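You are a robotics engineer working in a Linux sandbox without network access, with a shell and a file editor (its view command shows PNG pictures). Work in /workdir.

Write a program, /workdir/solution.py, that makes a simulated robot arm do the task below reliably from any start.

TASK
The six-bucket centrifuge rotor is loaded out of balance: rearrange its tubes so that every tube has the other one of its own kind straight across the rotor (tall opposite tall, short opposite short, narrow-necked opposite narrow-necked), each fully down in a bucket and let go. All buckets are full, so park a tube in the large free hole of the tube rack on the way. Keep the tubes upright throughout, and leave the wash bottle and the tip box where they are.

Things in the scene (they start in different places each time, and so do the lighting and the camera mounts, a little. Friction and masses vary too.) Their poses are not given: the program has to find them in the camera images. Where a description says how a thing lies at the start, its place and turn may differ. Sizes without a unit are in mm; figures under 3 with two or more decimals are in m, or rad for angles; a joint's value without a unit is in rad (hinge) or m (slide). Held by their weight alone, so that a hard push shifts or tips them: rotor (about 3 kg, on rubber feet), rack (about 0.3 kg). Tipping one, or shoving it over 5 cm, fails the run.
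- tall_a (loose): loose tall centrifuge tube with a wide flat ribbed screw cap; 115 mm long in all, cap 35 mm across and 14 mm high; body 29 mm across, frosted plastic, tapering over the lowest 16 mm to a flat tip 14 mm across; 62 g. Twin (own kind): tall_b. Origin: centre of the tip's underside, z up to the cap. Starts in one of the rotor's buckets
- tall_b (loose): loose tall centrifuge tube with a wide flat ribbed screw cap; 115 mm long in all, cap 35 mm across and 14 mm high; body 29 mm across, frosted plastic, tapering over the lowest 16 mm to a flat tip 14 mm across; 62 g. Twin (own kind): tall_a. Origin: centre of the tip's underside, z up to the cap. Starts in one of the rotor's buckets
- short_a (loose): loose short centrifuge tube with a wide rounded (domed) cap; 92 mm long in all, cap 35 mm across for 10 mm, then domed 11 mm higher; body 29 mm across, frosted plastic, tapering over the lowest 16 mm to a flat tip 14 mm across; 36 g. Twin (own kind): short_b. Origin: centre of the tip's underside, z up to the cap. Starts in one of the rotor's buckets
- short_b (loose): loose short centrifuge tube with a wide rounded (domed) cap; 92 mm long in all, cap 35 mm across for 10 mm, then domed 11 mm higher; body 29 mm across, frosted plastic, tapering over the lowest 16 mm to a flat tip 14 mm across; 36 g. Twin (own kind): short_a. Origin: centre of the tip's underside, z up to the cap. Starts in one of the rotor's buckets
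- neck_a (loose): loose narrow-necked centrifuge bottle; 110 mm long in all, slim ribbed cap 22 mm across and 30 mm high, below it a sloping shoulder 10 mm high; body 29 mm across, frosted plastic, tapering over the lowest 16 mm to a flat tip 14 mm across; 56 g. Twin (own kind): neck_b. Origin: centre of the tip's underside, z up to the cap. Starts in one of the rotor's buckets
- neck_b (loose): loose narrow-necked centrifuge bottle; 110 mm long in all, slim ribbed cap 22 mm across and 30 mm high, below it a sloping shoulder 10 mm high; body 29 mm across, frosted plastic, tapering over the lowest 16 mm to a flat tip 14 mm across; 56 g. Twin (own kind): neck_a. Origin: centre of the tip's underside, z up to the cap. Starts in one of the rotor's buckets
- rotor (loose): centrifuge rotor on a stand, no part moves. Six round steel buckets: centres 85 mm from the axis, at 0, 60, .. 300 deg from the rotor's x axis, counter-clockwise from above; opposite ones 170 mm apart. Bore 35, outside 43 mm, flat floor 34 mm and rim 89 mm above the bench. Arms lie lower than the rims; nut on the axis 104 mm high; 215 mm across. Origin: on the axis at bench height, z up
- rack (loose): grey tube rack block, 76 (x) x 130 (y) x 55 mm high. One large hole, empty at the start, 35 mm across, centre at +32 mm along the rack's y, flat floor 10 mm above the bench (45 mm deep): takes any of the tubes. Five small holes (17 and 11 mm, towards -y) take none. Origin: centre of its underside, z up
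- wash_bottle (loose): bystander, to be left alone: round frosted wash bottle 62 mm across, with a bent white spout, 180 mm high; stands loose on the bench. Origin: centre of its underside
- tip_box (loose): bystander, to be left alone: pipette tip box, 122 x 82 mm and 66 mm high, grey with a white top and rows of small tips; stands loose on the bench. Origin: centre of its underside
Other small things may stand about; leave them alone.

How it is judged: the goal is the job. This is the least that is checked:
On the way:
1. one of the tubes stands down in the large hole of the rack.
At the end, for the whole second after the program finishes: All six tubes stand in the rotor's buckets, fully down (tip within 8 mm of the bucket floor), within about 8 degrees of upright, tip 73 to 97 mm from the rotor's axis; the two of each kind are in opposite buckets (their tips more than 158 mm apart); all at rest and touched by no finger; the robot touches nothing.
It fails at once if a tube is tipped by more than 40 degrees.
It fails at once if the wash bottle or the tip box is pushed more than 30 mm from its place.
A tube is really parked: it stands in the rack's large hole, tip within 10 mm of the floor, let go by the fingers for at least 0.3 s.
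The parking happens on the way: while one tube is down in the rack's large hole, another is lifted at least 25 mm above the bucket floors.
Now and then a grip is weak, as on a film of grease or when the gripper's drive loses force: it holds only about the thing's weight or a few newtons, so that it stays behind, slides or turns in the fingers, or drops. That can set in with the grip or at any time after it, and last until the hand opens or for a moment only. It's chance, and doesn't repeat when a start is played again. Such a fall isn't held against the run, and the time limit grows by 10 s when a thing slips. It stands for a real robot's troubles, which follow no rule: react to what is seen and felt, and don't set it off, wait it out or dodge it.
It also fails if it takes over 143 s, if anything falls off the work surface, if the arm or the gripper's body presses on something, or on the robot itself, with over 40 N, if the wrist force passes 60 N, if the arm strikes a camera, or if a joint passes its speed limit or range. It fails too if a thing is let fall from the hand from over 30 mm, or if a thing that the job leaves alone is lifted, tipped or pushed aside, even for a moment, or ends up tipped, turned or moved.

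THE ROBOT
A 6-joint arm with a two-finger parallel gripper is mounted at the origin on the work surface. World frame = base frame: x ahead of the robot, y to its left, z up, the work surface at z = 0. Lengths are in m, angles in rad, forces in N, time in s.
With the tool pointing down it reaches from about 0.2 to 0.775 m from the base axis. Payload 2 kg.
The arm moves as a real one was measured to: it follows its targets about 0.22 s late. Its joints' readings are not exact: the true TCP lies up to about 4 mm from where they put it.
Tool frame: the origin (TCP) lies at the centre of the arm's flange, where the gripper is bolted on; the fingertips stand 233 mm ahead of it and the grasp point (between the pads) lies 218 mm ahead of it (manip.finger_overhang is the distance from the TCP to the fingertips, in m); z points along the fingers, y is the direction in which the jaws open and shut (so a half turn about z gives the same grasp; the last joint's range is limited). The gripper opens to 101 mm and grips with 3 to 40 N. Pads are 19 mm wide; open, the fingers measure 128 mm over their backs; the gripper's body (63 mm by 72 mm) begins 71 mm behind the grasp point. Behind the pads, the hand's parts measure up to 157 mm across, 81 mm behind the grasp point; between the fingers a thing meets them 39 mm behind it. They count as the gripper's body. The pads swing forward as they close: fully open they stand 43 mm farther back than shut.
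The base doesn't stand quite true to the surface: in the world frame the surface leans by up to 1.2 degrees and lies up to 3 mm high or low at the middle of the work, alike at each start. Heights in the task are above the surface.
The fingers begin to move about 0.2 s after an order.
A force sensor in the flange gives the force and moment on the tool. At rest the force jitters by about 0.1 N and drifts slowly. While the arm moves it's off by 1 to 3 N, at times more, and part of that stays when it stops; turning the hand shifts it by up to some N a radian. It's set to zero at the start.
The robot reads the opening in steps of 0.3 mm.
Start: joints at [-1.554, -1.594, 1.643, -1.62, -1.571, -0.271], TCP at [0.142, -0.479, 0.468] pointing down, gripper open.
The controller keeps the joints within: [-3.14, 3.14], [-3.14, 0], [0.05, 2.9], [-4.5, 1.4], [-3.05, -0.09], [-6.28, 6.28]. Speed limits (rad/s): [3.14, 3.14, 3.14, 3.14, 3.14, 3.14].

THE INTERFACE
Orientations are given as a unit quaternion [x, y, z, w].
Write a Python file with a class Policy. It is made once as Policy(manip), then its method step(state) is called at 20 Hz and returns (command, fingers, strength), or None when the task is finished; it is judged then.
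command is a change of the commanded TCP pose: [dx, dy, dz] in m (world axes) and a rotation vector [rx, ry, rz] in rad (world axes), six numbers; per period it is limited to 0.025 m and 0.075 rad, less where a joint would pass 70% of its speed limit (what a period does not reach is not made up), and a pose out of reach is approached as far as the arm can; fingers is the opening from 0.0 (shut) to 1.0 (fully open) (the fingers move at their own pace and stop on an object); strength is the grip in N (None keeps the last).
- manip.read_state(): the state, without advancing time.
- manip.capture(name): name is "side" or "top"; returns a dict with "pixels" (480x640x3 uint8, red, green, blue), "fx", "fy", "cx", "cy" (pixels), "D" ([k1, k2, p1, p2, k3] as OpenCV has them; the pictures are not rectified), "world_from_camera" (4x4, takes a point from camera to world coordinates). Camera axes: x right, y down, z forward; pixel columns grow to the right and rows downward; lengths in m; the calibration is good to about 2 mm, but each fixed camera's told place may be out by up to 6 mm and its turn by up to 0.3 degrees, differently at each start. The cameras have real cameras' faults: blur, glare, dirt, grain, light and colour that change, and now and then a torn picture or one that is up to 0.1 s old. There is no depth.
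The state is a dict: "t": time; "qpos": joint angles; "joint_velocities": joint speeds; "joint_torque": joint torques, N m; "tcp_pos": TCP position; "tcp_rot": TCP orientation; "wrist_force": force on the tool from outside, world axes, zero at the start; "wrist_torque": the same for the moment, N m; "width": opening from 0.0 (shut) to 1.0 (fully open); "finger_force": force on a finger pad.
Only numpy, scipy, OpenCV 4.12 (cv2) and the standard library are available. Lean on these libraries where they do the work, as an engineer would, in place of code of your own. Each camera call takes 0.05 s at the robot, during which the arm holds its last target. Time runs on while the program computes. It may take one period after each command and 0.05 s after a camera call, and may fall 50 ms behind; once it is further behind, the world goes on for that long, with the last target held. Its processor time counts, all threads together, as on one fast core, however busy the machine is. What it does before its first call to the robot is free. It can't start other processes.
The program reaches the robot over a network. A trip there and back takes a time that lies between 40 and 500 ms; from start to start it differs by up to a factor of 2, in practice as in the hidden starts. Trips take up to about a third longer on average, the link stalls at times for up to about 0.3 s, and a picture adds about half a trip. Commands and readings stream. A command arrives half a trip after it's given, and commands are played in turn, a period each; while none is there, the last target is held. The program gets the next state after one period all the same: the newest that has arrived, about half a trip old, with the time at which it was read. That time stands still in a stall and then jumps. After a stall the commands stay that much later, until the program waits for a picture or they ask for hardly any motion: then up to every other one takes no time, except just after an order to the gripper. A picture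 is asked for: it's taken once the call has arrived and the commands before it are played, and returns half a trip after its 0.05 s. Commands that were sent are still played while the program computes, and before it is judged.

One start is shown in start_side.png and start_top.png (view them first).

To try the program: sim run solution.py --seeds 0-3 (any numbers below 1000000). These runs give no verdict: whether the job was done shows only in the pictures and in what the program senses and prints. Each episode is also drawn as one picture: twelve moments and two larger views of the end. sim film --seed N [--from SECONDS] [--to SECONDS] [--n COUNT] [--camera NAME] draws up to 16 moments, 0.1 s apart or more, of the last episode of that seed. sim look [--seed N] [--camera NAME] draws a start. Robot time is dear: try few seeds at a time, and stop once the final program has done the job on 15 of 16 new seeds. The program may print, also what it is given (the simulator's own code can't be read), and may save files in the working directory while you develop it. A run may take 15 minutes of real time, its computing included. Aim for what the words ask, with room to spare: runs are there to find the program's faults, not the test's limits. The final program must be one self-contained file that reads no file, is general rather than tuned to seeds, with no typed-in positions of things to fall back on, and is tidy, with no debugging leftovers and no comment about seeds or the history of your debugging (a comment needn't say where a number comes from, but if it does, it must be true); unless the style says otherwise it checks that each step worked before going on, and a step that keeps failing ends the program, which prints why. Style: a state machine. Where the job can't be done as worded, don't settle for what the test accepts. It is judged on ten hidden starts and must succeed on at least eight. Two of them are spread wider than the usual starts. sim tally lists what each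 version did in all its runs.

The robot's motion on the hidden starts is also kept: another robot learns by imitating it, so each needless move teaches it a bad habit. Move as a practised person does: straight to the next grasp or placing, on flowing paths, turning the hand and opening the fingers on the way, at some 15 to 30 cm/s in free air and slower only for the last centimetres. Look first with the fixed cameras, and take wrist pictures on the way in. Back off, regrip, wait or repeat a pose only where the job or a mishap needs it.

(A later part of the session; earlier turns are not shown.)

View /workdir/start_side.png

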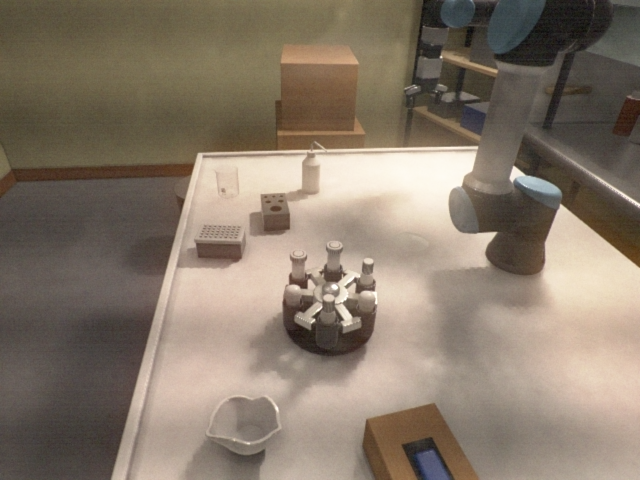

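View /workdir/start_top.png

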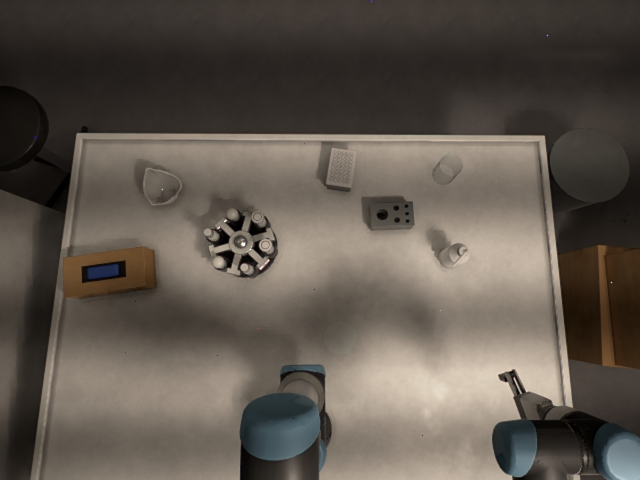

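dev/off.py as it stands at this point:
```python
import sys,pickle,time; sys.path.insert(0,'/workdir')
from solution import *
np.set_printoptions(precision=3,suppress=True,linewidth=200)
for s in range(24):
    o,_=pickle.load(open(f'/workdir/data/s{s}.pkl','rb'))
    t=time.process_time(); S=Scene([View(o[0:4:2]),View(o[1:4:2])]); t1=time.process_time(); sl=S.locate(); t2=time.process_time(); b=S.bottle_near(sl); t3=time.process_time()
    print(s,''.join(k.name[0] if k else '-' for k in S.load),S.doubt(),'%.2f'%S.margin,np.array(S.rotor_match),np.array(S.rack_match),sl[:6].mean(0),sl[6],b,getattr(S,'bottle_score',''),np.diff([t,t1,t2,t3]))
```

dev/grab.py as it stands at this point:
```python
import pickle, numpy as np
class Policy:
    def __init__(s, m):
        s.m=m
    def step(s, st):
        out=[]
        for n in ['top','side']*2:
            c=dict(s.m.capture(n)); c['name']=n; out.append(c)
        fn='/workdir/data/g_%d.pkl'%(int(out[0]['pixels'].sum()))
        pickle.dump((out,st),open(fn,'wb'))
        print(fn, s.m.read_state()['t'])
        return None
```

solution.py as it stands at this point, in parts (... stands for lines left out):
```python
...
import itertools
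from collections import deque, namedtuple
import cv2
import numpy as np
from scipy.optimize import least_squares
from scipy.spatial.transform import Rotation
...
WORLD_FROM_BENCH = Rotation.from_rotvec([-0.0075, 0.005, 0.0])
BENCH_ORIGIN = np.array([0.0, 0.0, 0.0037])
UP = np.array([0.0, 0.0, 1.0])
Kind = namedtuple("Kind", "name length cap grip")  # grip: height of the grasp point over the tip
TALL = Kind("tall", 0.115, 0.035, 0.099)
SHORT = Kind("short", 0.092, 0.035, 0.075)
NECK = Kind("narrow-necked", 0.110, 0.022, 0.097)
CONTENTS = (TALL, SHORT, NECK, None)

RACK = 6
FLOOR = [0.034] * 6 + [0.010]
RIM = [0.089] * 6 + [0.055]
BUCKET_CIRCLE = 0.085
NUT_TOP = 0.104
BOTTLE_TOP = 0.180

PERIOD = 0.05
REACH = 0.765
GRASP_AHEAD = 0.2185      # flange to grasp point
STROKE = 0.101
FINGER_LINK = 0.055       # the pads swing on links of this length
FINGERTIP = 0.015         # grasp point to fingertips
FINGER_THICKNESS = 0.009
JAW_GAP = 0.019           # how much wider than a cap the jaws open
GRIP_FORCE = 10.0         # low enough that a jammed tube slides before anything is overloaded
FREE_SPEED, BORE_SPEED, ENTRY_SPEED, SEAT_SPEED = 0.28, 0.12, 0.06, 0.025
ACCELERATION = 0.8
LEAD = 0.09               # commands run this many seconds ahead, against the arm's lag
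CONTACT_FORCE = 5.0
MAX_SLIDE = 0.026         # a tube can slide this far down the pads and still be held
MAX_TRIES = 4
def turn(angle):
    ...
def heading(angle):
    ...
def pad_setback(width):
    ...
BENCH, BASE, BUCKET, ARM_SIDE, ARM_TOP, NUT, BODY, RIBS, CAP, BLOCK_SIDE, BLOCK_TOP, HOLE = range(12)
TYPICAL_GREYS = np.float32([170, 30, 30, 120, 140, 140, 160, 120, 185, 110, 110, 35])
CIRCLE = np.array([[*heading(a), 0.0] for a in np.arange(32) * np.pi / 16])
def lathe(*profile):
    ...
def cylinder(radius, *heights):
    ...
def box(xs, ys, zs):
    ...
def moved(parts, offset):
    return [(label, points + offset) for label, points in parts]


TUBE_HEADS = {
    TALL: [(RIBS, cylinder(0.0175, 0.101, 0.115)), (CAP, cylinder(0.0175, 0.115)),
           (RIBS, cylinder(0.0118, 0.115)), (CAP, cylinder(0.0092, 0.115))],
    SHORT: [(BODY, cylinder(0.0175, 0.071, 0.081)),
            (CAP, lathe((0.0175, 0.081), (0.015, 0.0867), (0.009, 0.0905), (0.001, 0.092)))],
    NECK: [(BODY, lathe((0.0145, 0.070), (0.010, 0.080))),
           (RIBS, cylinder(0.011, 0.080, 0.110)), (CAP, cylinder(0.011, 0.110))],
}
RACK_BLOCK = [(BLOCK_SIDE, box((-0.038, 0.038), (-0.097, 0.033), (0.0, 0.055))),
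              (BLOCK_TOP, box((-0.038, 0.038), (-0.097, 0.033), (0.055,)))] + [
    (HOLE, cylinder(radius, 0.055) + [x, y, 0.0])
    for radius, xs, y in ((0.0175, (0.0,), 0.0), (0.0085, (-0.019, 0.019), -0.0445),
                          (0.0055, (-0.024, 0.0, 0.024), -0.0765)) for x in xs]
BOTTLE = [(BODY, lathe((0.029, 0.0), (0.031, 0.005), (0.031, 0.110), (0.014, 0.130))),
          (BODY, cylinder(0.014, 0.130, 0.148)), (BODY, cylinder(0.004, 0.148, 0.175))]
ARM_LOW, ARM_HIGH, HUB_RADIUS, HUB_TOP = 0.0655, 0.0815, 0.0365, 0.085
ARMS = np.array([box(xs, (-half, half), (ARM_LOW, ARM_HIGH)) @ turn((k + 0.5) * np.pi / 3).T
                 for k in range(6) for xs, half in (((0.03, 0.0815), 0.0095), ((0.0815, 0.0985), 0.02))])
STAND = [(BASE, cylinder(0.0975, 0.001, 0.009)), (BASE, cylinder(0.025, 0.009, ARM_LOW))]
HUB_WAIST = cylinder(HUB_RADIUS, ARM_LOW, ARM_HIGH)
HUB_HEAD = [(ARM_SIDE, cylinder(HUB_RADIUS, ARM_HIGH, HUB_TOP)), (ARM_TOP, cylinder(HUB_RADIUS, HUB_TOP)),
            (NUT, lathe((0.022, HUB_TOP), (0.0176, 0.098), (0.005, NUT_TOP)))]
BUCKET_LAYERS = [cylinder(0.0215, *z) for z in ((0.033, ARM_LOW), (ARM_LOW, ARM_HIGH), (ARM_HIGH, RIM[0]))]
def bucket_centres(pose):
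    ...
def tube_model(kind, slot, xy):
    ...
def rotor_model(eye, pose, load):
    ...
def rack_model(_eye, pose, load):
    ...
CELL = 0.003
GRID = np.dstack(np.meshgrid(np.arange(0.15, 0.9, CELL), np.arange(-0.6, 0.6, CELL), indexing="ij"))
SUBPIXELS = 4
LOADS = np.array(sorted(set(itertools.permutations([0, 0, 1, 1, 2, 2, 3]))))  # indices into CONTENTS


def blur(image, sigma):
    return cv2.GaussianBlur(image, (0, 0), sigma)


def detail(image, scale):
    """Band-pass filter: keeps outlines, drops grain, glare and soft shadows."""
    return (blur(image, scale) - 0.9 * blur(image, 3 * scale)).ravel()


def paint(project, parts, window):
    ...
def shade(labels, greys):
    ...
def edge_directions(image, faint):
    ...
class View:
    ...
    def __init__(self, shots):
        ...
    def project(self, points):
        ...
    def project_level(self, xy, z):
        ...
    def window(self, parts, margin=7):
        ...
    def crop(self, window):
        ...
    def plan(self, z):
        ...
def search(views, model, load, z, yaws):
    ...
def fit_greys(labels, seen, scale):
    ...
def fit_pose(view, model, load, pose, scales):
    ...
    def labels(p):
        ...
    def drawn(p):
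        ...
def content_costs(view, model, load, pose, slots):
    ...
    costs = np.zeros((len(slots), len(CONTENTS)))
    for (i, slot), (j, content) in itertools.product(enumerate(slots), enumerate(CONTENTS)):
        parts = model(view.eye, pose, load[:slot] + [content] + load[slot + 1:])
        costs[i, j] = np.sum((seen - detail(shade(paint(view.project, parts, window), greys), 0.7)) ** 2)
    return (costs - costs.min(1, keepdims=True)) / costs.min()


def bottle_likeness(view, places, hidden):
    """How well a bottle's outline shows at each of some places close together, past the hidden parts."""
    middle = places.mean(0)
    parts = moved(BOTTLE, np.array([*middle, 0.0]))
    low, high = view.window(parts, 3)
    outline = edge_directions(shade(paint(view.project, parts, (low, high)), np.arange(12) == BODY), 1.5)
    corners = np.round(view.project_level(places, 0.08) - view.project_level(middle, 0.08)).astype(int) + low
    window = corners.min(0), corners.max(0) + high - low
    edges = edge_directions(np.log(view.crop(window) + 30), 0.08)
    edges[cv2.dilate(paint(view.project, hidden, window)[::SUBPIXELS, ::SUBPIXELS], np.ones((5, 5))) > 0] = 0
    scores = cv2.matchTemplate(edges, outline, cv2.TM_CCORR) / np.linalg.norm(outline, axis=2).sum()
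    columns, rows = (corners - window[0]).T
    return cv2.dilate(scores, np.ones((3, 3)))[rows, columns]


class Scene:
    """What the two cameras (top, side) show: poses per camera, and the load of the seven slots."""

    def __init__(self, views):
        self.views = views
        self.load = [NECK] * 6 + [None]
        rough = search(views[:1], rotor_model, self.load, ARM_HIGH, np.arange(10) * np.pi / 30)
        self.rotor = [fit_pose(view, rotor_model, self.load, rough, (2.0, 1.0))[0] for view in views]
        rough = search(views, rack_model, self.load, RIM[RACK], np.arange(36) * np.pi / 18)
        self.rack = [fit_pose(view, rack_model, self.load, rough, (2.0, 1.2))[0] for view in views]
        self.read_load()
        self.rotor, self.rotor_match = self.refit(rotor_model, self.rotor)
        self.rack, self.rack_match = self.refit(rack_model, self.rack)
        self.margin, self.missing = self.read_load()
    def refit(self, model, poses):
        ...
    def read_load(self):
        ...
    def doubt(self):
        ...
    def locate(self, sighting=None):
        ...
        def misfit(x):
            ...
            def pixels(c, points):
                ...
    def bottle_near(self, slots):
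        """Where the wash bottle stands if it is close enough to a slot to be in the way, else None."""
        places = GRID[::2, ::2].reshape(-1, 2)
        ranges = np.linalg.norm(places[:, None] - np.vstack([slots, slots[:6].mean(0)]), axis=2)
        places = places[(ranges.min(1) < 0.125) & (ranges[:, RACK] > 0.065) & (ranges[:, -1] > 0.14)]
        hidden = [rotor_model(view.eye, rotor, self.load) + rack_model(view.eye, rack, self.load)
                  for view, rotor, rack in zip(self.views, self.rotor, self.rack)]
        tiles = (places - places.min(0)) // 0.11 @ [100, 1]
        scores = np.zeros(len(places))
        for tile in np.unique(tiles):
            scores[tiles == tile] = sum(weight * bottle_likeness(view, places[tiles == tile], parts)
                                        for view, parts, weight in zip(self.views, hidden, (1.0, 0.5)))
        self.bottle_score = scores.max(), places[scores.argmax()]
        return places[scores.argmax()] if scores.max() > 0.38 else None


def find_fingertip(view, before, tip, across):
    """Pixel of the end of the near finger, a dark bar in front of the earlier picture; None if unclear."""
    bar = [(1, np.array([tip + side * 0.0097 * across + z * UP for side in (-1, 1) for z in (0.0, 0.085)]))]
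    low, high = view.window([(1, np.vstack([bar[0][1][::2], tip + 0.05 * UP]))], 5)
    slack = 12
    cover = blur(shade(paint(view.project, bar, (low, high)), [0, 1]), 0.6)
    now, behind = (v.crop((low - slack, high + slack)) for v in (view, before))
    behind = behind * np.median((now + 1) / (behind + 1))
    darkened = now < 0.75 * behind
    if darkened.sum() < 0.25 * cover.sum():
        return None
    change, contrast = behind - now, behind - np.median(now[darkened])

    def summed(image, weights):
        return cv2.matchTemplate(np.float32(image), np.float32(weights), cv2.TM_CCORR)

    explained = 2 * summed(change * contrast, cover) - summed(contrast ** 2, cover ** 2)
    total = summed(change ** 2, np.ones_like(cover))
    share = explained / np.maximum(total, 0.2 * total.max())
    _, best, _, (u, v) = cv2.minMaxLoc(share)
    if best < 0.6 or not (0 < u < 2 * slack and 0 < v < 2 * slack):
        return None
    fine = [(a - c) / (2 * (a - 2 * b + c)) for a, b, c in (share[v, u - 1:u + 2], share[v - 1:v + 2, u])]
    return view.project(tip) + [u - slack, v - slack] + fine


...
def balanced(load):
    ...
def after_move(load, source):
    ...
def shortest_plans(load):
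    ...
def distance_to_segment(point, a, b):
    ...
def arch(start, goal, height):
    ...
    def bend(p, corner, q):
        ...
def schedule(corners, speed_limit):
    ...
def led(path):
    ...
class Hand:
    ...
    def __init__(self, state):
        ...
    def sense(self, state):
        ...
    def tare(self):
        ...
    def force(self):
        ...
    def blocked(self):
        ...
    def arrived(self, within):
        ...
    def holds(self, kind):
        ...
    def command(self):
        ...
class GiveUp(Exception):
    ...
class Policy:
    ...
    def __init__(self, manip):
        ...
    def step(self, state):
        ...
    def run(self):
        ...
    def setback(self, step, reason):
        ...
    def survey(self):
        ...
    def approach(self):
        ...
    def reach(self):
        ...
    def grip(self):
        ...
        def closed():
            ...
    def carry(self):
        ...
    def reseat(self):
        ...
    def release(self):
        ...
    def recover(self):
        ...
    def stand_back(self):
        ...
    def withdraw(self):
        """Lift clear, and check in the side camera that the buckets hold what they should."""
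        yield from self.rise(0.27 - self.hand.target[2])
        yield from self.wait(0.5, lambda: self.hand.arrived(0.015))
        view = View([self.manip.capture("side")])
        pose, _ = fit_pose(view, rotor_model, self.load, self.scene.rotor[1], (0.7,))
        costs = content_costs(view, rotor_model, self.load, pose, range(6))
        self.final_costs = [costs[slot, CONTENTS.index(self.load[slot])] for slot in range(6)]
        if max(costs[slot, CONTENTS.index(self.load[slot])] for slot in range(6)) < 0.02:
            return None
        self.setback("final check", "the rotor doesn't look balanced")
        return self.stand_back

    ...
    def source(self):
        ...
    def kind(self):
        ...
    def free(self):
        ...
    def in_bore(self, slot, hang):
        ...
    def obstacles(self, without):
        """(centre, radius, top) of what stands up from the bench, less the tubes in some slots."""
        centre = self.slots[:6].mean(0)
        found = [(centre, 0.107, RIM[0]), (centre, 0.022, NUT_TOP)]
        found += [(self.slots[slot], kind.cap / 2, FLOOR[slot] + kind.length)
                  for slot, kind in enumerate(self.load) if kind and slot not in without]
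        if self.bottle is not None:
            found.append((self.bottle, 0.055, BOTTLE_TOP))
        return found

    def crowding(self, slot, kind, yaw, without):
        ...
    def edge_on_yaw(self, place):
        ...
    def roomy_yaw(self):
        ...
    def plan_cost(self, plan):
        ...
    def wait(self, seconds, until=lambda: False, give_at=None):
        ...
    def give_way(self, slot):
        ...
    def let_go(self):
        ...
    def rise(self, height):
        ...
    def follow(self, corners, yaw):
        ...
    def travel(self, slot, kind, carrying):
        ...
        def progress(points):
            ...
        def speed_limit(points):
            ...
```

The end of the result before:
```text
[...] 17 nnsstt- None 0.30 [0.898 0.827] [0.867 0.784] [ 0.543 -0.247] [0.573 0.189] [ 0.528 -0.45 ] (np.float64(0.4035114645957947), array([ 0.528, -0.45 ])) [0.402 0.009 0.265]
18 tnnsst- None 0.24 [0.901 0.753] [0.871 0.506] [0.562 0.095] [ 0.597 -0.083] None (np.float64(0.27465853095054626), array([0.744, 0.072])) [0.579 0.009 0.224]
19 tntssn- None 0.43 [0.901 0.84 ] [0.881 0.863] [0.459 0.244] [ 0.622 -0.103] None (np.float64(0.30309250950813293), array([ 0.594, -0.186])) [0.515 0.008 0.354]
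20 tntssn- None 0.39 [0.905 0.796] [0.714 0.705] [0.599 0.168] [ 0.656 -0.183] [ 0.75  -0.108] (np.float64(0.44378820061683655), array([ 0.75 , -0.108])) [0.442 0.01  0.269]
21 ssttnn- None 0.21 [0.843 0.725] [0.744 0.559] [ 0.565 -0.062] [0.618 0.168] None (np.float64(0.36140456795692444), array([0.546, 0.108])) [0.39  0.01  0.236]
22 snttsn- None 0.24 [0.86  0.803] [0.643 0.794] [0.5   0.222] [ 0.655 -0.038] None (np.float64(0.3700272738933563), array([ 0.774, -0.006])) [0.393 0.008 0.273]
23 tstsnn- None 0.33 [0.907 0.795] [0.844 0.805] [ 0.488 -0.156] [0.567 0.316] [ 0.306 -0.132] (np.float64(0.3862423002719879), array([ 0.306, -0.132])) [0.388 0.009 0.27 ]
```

```bash
cd /workdir; cat > dev/bot.py <<'E'
import sys,pickle,time; sys.path.insert(0,'/workdir')
from solution import *
np.set_printoptions(precision=2,suppress=True,linewidth=200)
def like(view,places,hidden,faint):
    middle = places.mean(0)
    parts = moved(BOTTLE, np.array([*middle, 0.0]))
    low, high = view.window(parts, 3)
    lab=paint(view.project, [(1,parts[0][1]),(2,parts[1][1]),(2,parts[2][1])], (low, high))
    outline = edge_directions(shade(lab,[0,1,2]), 1.5)
    corners = np.round(view.project_level(places, 0.08) - view.project_level(middle, 0.08)).astype(int) + low
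    window = corners.min(0), corners.max(0) + high - low
    edges = edge_directions(np.log(view.crop(window) + 30), faint)
    vis=np.float32(cv2.dilate(paint(view.project, hidden, window)[::4, ::4], np.ones((5, 5))) == 0)
    edges*=vis[...,None]; w=np.linalg.norm(outline,axis=2)
    # split along the bottle's axis
    a,b=view.project_level(middle,0.)-low,view.project_level(middle,.15)-low; yy,xx=np.indices(w.shape)
    left=((xx-a[0])*(b-a)[1]-(yy-a[1])*(b-a)[0])>0
    S=[]
    for m in (left,~left):
        S.append(cv2.matchTemplate(edges,outline*m[...,None],cv2.TM_CCORR)/np.sqrt(np.maximum(cv2.matchTemplate(vis,w*m,cv2.TM_CCORR),.25*(w*m).sum())*(w*m).sum()))
    c,r=(corners-window[0]).T
    return [cv2.dilate(s,np.ones((5,5)))[r,c] for s in ((S[0]+S[1])/2,np.minimum(*S))]
P=[];N=[]
for s in range(24):
    o,_=pickle.load(open(f'/workdir/data/s{s}.pkl','rb'))
    S=Scene([View(o[0:4:2]),View(o[1:4:2])]); slots=S.locate()
    pl = GRID[::2, ::2].reshape(-1, 2)
    rg = np.linalg.norm(pl[:, None] - np.vstack([slots, slots[:6].mean(0)]), axis=2)
    zone=(abs(pl[:,0]-.54)<.07)&(abs(pl[:,1]+.41)<.065); ok=(rg[:, RACK] > 0.075) & (rg[:, -1] > 0.15)
    hidden = [rotor_model(v.eye, a, S.load) + rack_model(v.eye, b, S.load) for v,a,b in zip(S.views, S.rotor, S.rack)]
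    out=[]
    for sel in (zone&ok,(rg.min(1)<.14)&ok&~zone):
        p=pl[sel]; tiles=(p-p.min(0))//.11@[100,1]; sc=np.zeros((2,2,len(p)))
        for t in np.unique(tiles): sc[:,:,tiles==t]=[like(v,p[tiles==t],h,.06) for v,h in zip(S.views,hidden)]
        g=np.sqrt(sc.clip(0).prod(0)); i=g[1].argmax(); out+=[g.max(1),sc[:,1,i],p[i],'|']
    print(s,*out)
E
OMP_NUM_THREADS=1 python3 dev/bot.py
```

```text
0 [0.43 0.4 ] [0.43 0.37] [ 0.55 -0.44] | [0.19 0.12] [0.17 0.09] [0.67 0.01] |
1 [0.46 0.42] [0.46 0.39] [ 0.52 -0.36] | [0.18 0.15] [0.15 0.14] [0.72 0.1 ] |
2 [0.34 0.32] [0.4  0.26] [ 0.56 -0.36] | [0.27 0.26] [0.29 0.23] [ 0.55 -0.34] |
3 [0.47 0.44] [0.43 0.45] [ 0.49 -0.41] | [0.19 0.12] [0.11 0.14] [ 0.5  -0.08] |
4 [0.42 0.36] [0.31 0.43] [ 0.55 -0.4 ] | [0.23 0.13] [0.26 0.07] [ 0.67 -0.15] |
5 [0.33 0.24] [0.4  0.15] [ 0.51 -0.38] | [0.18 0.13] [0.24 0.08] [0.73 0.07] |
6 [0.47 0.43] [0.46 0.39] [ 0.57 -0.43] | [0.21 0.14] [0.26 0.08] [ 0.78 -0.17] |
7 [0.39 0.27] [0.46 0.16] [ 0.54 -0.38] | [0.17 0.09] [0.13 0.07] [ 0.7  -0.22] |
8 [0.52 0.5 ] [0.43 0.58] [ 0.51 -0.43] | [0.2  0.15] [0.2  0.11] [0.67 0.1 ] |
9 [0.38 0.34] [0.33 0.35] [ 0.49 -0.46] | [0.11 0.06] [0.16 0.02] [ 0.55 -0.16] |
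10 [0.4  0.37] [0.49 0.28] [ 0.55 -0.4 ] | [0.19 0.16] [0.24 0.11] [ 0.74 -0.28] |
11 [0.41 0.4 ] [0.31 0.51] [ 0.5  -0.41] | [0.16 0.11] [0.06 0.21] [ 0.54 -0.34] |
12 [0.52 0.48] [0.38 0.62] [ 0.55 -0.39] | [0.22 0.12] [0.22 0.07] [0.77 0.01] |
13 [0.37 0.35] [0.36 0.34] [ 0.55 -0.41] | [0.15 0.12] [0.07 0.2 ] [0.71 0.17] |
14 [0.33 0.29] [0.31 0.26] [ 0.57 -0.45] | [0.22 0.13] [0.41 0.04] [0.37 0.3 ] |
15 [0.29 0.28] [0.37 0.21] [ 0.55 -0.4 ] | [0.18 0.15] [0.22 0.11] [ 0.41 -0.12] |
16 [0.53 0.5 ] [0.35 0.72] [ 0.52 -0.37] | [0.19 0.14] [0.14 0.14] [0.44 0.38] |
17 [0.27 0.19] [0.28 0.13] [ 0.53 -0.46] | [0.14 0.09] [0.1  0.09] [ 0.73 -0.32] |
18 [0.36 0.32] [0.35 0.3 ] [ 0.55 -0.4 ] | [0.15 0.07] [0.2  0.02] [ 0.6  -0.16] |
19 [0.51 0.49] [0.41 0.59] [ 0.56 -0.43] | [0.21 0.17] [0.25 0.11] [0.41 0.39] |
20 [0.48 0.4 ] [0.3  0.54] [ 0.54 -0.4 ] | [0.21 0.17] [0.26 0.11] [0.64 0.34] |
21 [0.38 0.37] [0.46 0.29] [ 0.56 -0.45] | [0.18 0.12] [0.2  0.07] [ 0.38 -0.07] |
22 [0.41 0.35] [0.35 0.35] [ 0.59 -0.37] | [0.2  0.17] [0.35 0.08] [0.32 0.13] |
23 [0.39 0.36] [0.36 0.36] [ 0.57 -0.42] | [0.18 0.13] [0.1  0.18] [ 0.58 -0.31] |
```

```bash
cd /workdir; python3 - <<'E'
s=open('solution.py').read()
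a=s.index('def bottle_likeness'); b=s.index('class Scene')
s=s[:a]+'''def bottle_likeness(view, places, hidden):
    """How well both flanks of a bottle show, past the hidden parts, at each of some places close together."""
    middle = places.mean(0)
    parts = moved(BOTTLE, np.array([*middle, 0.0]))
    low, high = view.window(parts, 3)
    outline = edge_directions(shade(paint(view.project, parts, (low, high)), [0, 1, 2]), 1.5)
    corners = np.round(view.project_level(places, 0.08) - view.project_level(middle, 0.08)).astype(int) + low
    window = corners.min(0), corners.max(0) + high - low
    covered = paint(view.project, hidden, window)[::SUBPIXELS, ::SUBPIXELS]
    visible = cv2.dilate(covered, np.ones((5, 5))) == 0
    edges = edge_directions(np.log(view.crop(window) + 30), 0.06) * visible[..., None]
    (u0, v0), (u1, v1) = (view.project_level(middle, z) - low for z in (0.0, BOTTLE_TOP))
    v, u = np.indices(outline.shape[:2])
    left = ((u - u0) * (v1 - v0) > (v - v0) * (u1 - u0))[..., None]
    flanks = []
    for flank in (outline * left, outline * ~left):
        weight = np.linalg.norm(flank, axis=2)
        in_sight = np.maximum(correlate(visible, weight), weight.sum() / 4)
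        flanks.append(correlate(edges, flank) / np.sqrt(in_sight * weight.sum()))
    columns, rows = (corners - window[0]).T
    return cv2.dilate(np.minimum(*flanks).clip(0), np.ones((5, 5)))[rows, columns]


'''+s[b:]
s=s.replace('''def detail(''','''def correlate(image, weights):
    return cv2.matchTemplate(np.float32(image), np.float32(weights), cv2.TM_CCORR)


def detail(''',1)
s=s.replace('''
    def summed(image, weights):
        return cv2.matchTemplate(np.float32(image), np.float32(weights), cv2.TM_CCORR)

''','').replace('summed(','correlate(')
s=s.replace('''BOTTLE = [(BODY, lathe((0.029, 0.0), (0.031, 0.005), (0.031, 0.110), (0.014, 0.130))),
          (BODY, cylinder(0.014, 0.130, 0.148)), (BODY, cylinder(0.004, 0.148, 0.175))]''','''BOTTLE = [(1, lathe((0.029, 0.0), (0.031, 0.005), (0.031, 0.110), (0.014, 0.130))),
          (2, cylinder(0.014, 0.130, 0.148)), (2, cylinder(0.004, 0.148, 0.175))]''')
s=s.replace("(ranges.min(1) < 0.125) & (ranges[:, RACK] > 0.065) & (ranges[:, -1] > 0.14)","(ranges.min(1) < 0.14) & (ranges[:, RACK] > 0.075) & (ranges[:, -1] > 0.15)")
a=s.index("        scores = np.zeros(len(places))"); b=s.index("def find_fingertip")
s=s[:a]+'''        scores = np.ones(len(places))
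        for tile, (view, parts) in itertools.product(np.unique(tiles), zip(self.views, hidden)):
            scores[tiles == tile] *= np.sqrt(bottle_likeness(view, places[tiles == tile], parts))
        return places[scores.argmax()] if scores.max() > 0.18 else None


'''+s[b:]
s=s.replace("BOTTLE_TOP = 0.180","BOTTLE_TOP = 0.180\nSPOUT_REACH = 0.075").replace("(self.bottle, 0.055, BOTTLE_TOP)","(self.bottle, SPOUT_REACH, BOTTLE_TOP)")
open('solution.py','w').write(s)
E
OMP_NUM_THREADS=1 python3 dev/off.py | grep -v "\] None"
cat > dev/wrap.py <<'E'

import pickle
_P=Policy
class _M:
    def __init__(s,m,p): s.m=m; s.p=p
    def capture(s,n):
        c=s.m.capture(n); s.p.pics.append((n,s.p.tag,dict(c))); return c
class Policy(_P):
    def __init__(s,m):
        s.pics=[]; s.log=[]; s.tag=''; s.seq=[]
        for n in 'survey approach reach grip carry reseat release recover stand_back withdraw'.split(): s.hook(n)
        super().__init__(_M(m,s))
    def hook(s,n):
        f=getattr(s,n)
        def g():
            s.tag=n; s.seq.append('%s %.1f'%(n,s.t)); a=None if s.slots is None else s.slots.copy()
            r=yield from f()
            if a is not None and abs(s.slots-a).max()>.0003: s.seq[-1]+=' d'+str(((s.slots-a)[5:]*1e3).round(1).tolist())
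            if n=='survey': print(''.join(k.name[0] if k else '-' for k in s.scene.load),s.plan,'margin %.2f'%s.scene.margin,s.bottle)
            if n=='approach' and s.sighting: print('px',(s.sighting[1]-s.scene.views[1].project(s.sighting[0])).round(1))
            return r
        setattr(s,n,g)
    def step(s,st):
        s.t=st['t']; r=super().step(st)
        s.log.append((s.tag,st['t'],s.hand.target.copy(),s.hand.position.copy(),np.array(s.hand.force),s.hand.width,s.hand.squeeze,s.hand.yaw,np.array(st['wrist_force'])))
        if r is None:
            fn='/workdir/data/g_%d.pkl'%s.pics[0][2]['pixels'].sum(); print(fn); print(' | '.join(s.seq)); print(np.round(getattr(s,'final_costs',0),3))
            pickle.dump((s.log,s.pics,s.sighting,s.slots),open(fn,'wb'))
        return r
E
cat > dev/go.sh <<'E'
cd /workdir; cat solution.py dev/wrap.py $2 > dev/dbg.py; sim run dev/dbg.py --seeds $1 > log.txt; awk '/^seed/{s=$2+0} /data.g_/{print "mv "$1" data/r"s".pkl"}' log.txt | sh; grep -v -e data.g_ -e printed: log.txt | sed 's/(forces smoothed[^)]*)//'
E
time sh dev/go.sh 0-2
```

```text
2 tnnsst- None 0.18 [0.852 0.803] [0.793 0.647] [ 0.525 -0.154] [0.507 0.083] [ 0.552 -0.354]  [0.677 0.01  0.757]
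4 tntssn- None 0.29 [0.896 0.764] [0.866 0.762] [ 0.516 -0.215] [0.681 0.144] [ 0.546 -0.408]  [0.594 0.008 0.854]
11 tnnsst- None 0.21 [0.907 0.761] [0.914 0.51 ] [ 0.595 -0.19 ] [0.48  0.322] [ 0.51  -0.396]  [0.563 0.013 0.923]
15 tsnsnt- None 0.20 [0.888 0.714] [0.763 0.855] [ 0.544 -0.242] [0.561 0.278] [ 0.546 -0.402]  [0.367 0.008 0.706]
17 nnsstt- None 0.30 [0.898 0.827] [0.867 0.784] [ 0.543 -0.247] [0.573 0.189] [ 0.528 -0.462]  [0.648 0.014 0.854]
seed 0: ran (27.47 s, 1.58 s of it while the program computed)
  peaks : {'wrist_N': 25.24, 'joint_speed': 0.24}
    snttsn- [2, 1, 0, 6] margin 0.35 None
    px [-1.3  0.5]
    Done: the rotor is balanced.
    survey 0.0 | approach 0.0 d[[-5.2, 0.6], [-5.1, 0.5]] | reach 4.8 | grip 6.0 | carry 6.4 | release 9.5 | reach 9.9 | grip 11.9 | carry 12.3 | release 14.6 | reach 14.9 | grip 16.7 | carry 17.2 | release 19.4 | reach 19.8 | grip 21.7 | carry 22.1 | release 24.8 | withdraw 25.2
    [0. 0. 0. 0. 0. 0.]
seed 1: ran (30.12 s, 0.79 s of it while the program computed)
  peaks : {'wrist_N': 2.38, 'joint_speed': 0.26}
    ntssnt- [3, 4, 5, 6] margin 0.23 None
    px [-1.7 -0.3]
    carry: the tube slipped out of the fingers; trying again.
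    Done: the rotor is balanced.
    survey 0.0 | approach 0.0 d[[-1.1, -2.2], [-1.1, -2.2]] | reach 4.5 | grip 5.8 | carry 6.3 | release 9.1 | reach 9.4 | grip 11.6 | carry 12.0 | release 14.3 | reach 14.6 | grip 16.5 | carry 16.9 | release 19.2 | reach 19.5 | grip 21.6 | carry 22.1 | recover 22.5 | reach 23.2 | grip 24.2 | carry 24.6 d[[0.0, -0.8], [-0.0, -0.0]] | release 27.4 | withdraw 27.7
    [0. 0. 0. 0. 0. 0.]
seed 2: ran (29.52 s, 1.27 s of it while the program computed)
  peaks : {'wrist_N': 2.67, 'joint_speed': 0.22}
    tnnsst- [5, 1, 3, 6] margin 0.18 [ 0.552 -0.354]
    px [-3.6  2.1]
    Done: the rotor is balanced.
    survey 0.0 | approach 0.0 d[[-8.5, -1.5], [-8.3, -1.5]] | reach 4.6 | grip 5.8 | carry 6.2 | release 9.7 | reach 10.1 | grip 12.0 | carry 12.4 | release 15.2 | reach 15.7 | grip 17.4 | carry 17.9 | release 20.6 | reach 21.1 | grip 22.9 | carry 23.4 | release 26.7 | withdraw 27.1
    [0. 0. 0. 0. 0. 0.]
seed 0 drawn, picture: /workdir/pics/film_28_0.png
seed 1 drawn, picture: /workdir/pics/film_28_1.png
seed 2 drawn, picture: /workdir/pics/film_28_2.png
3 run

real	1m17.507s
user	0m0.072s
sys	0m0.026s
```

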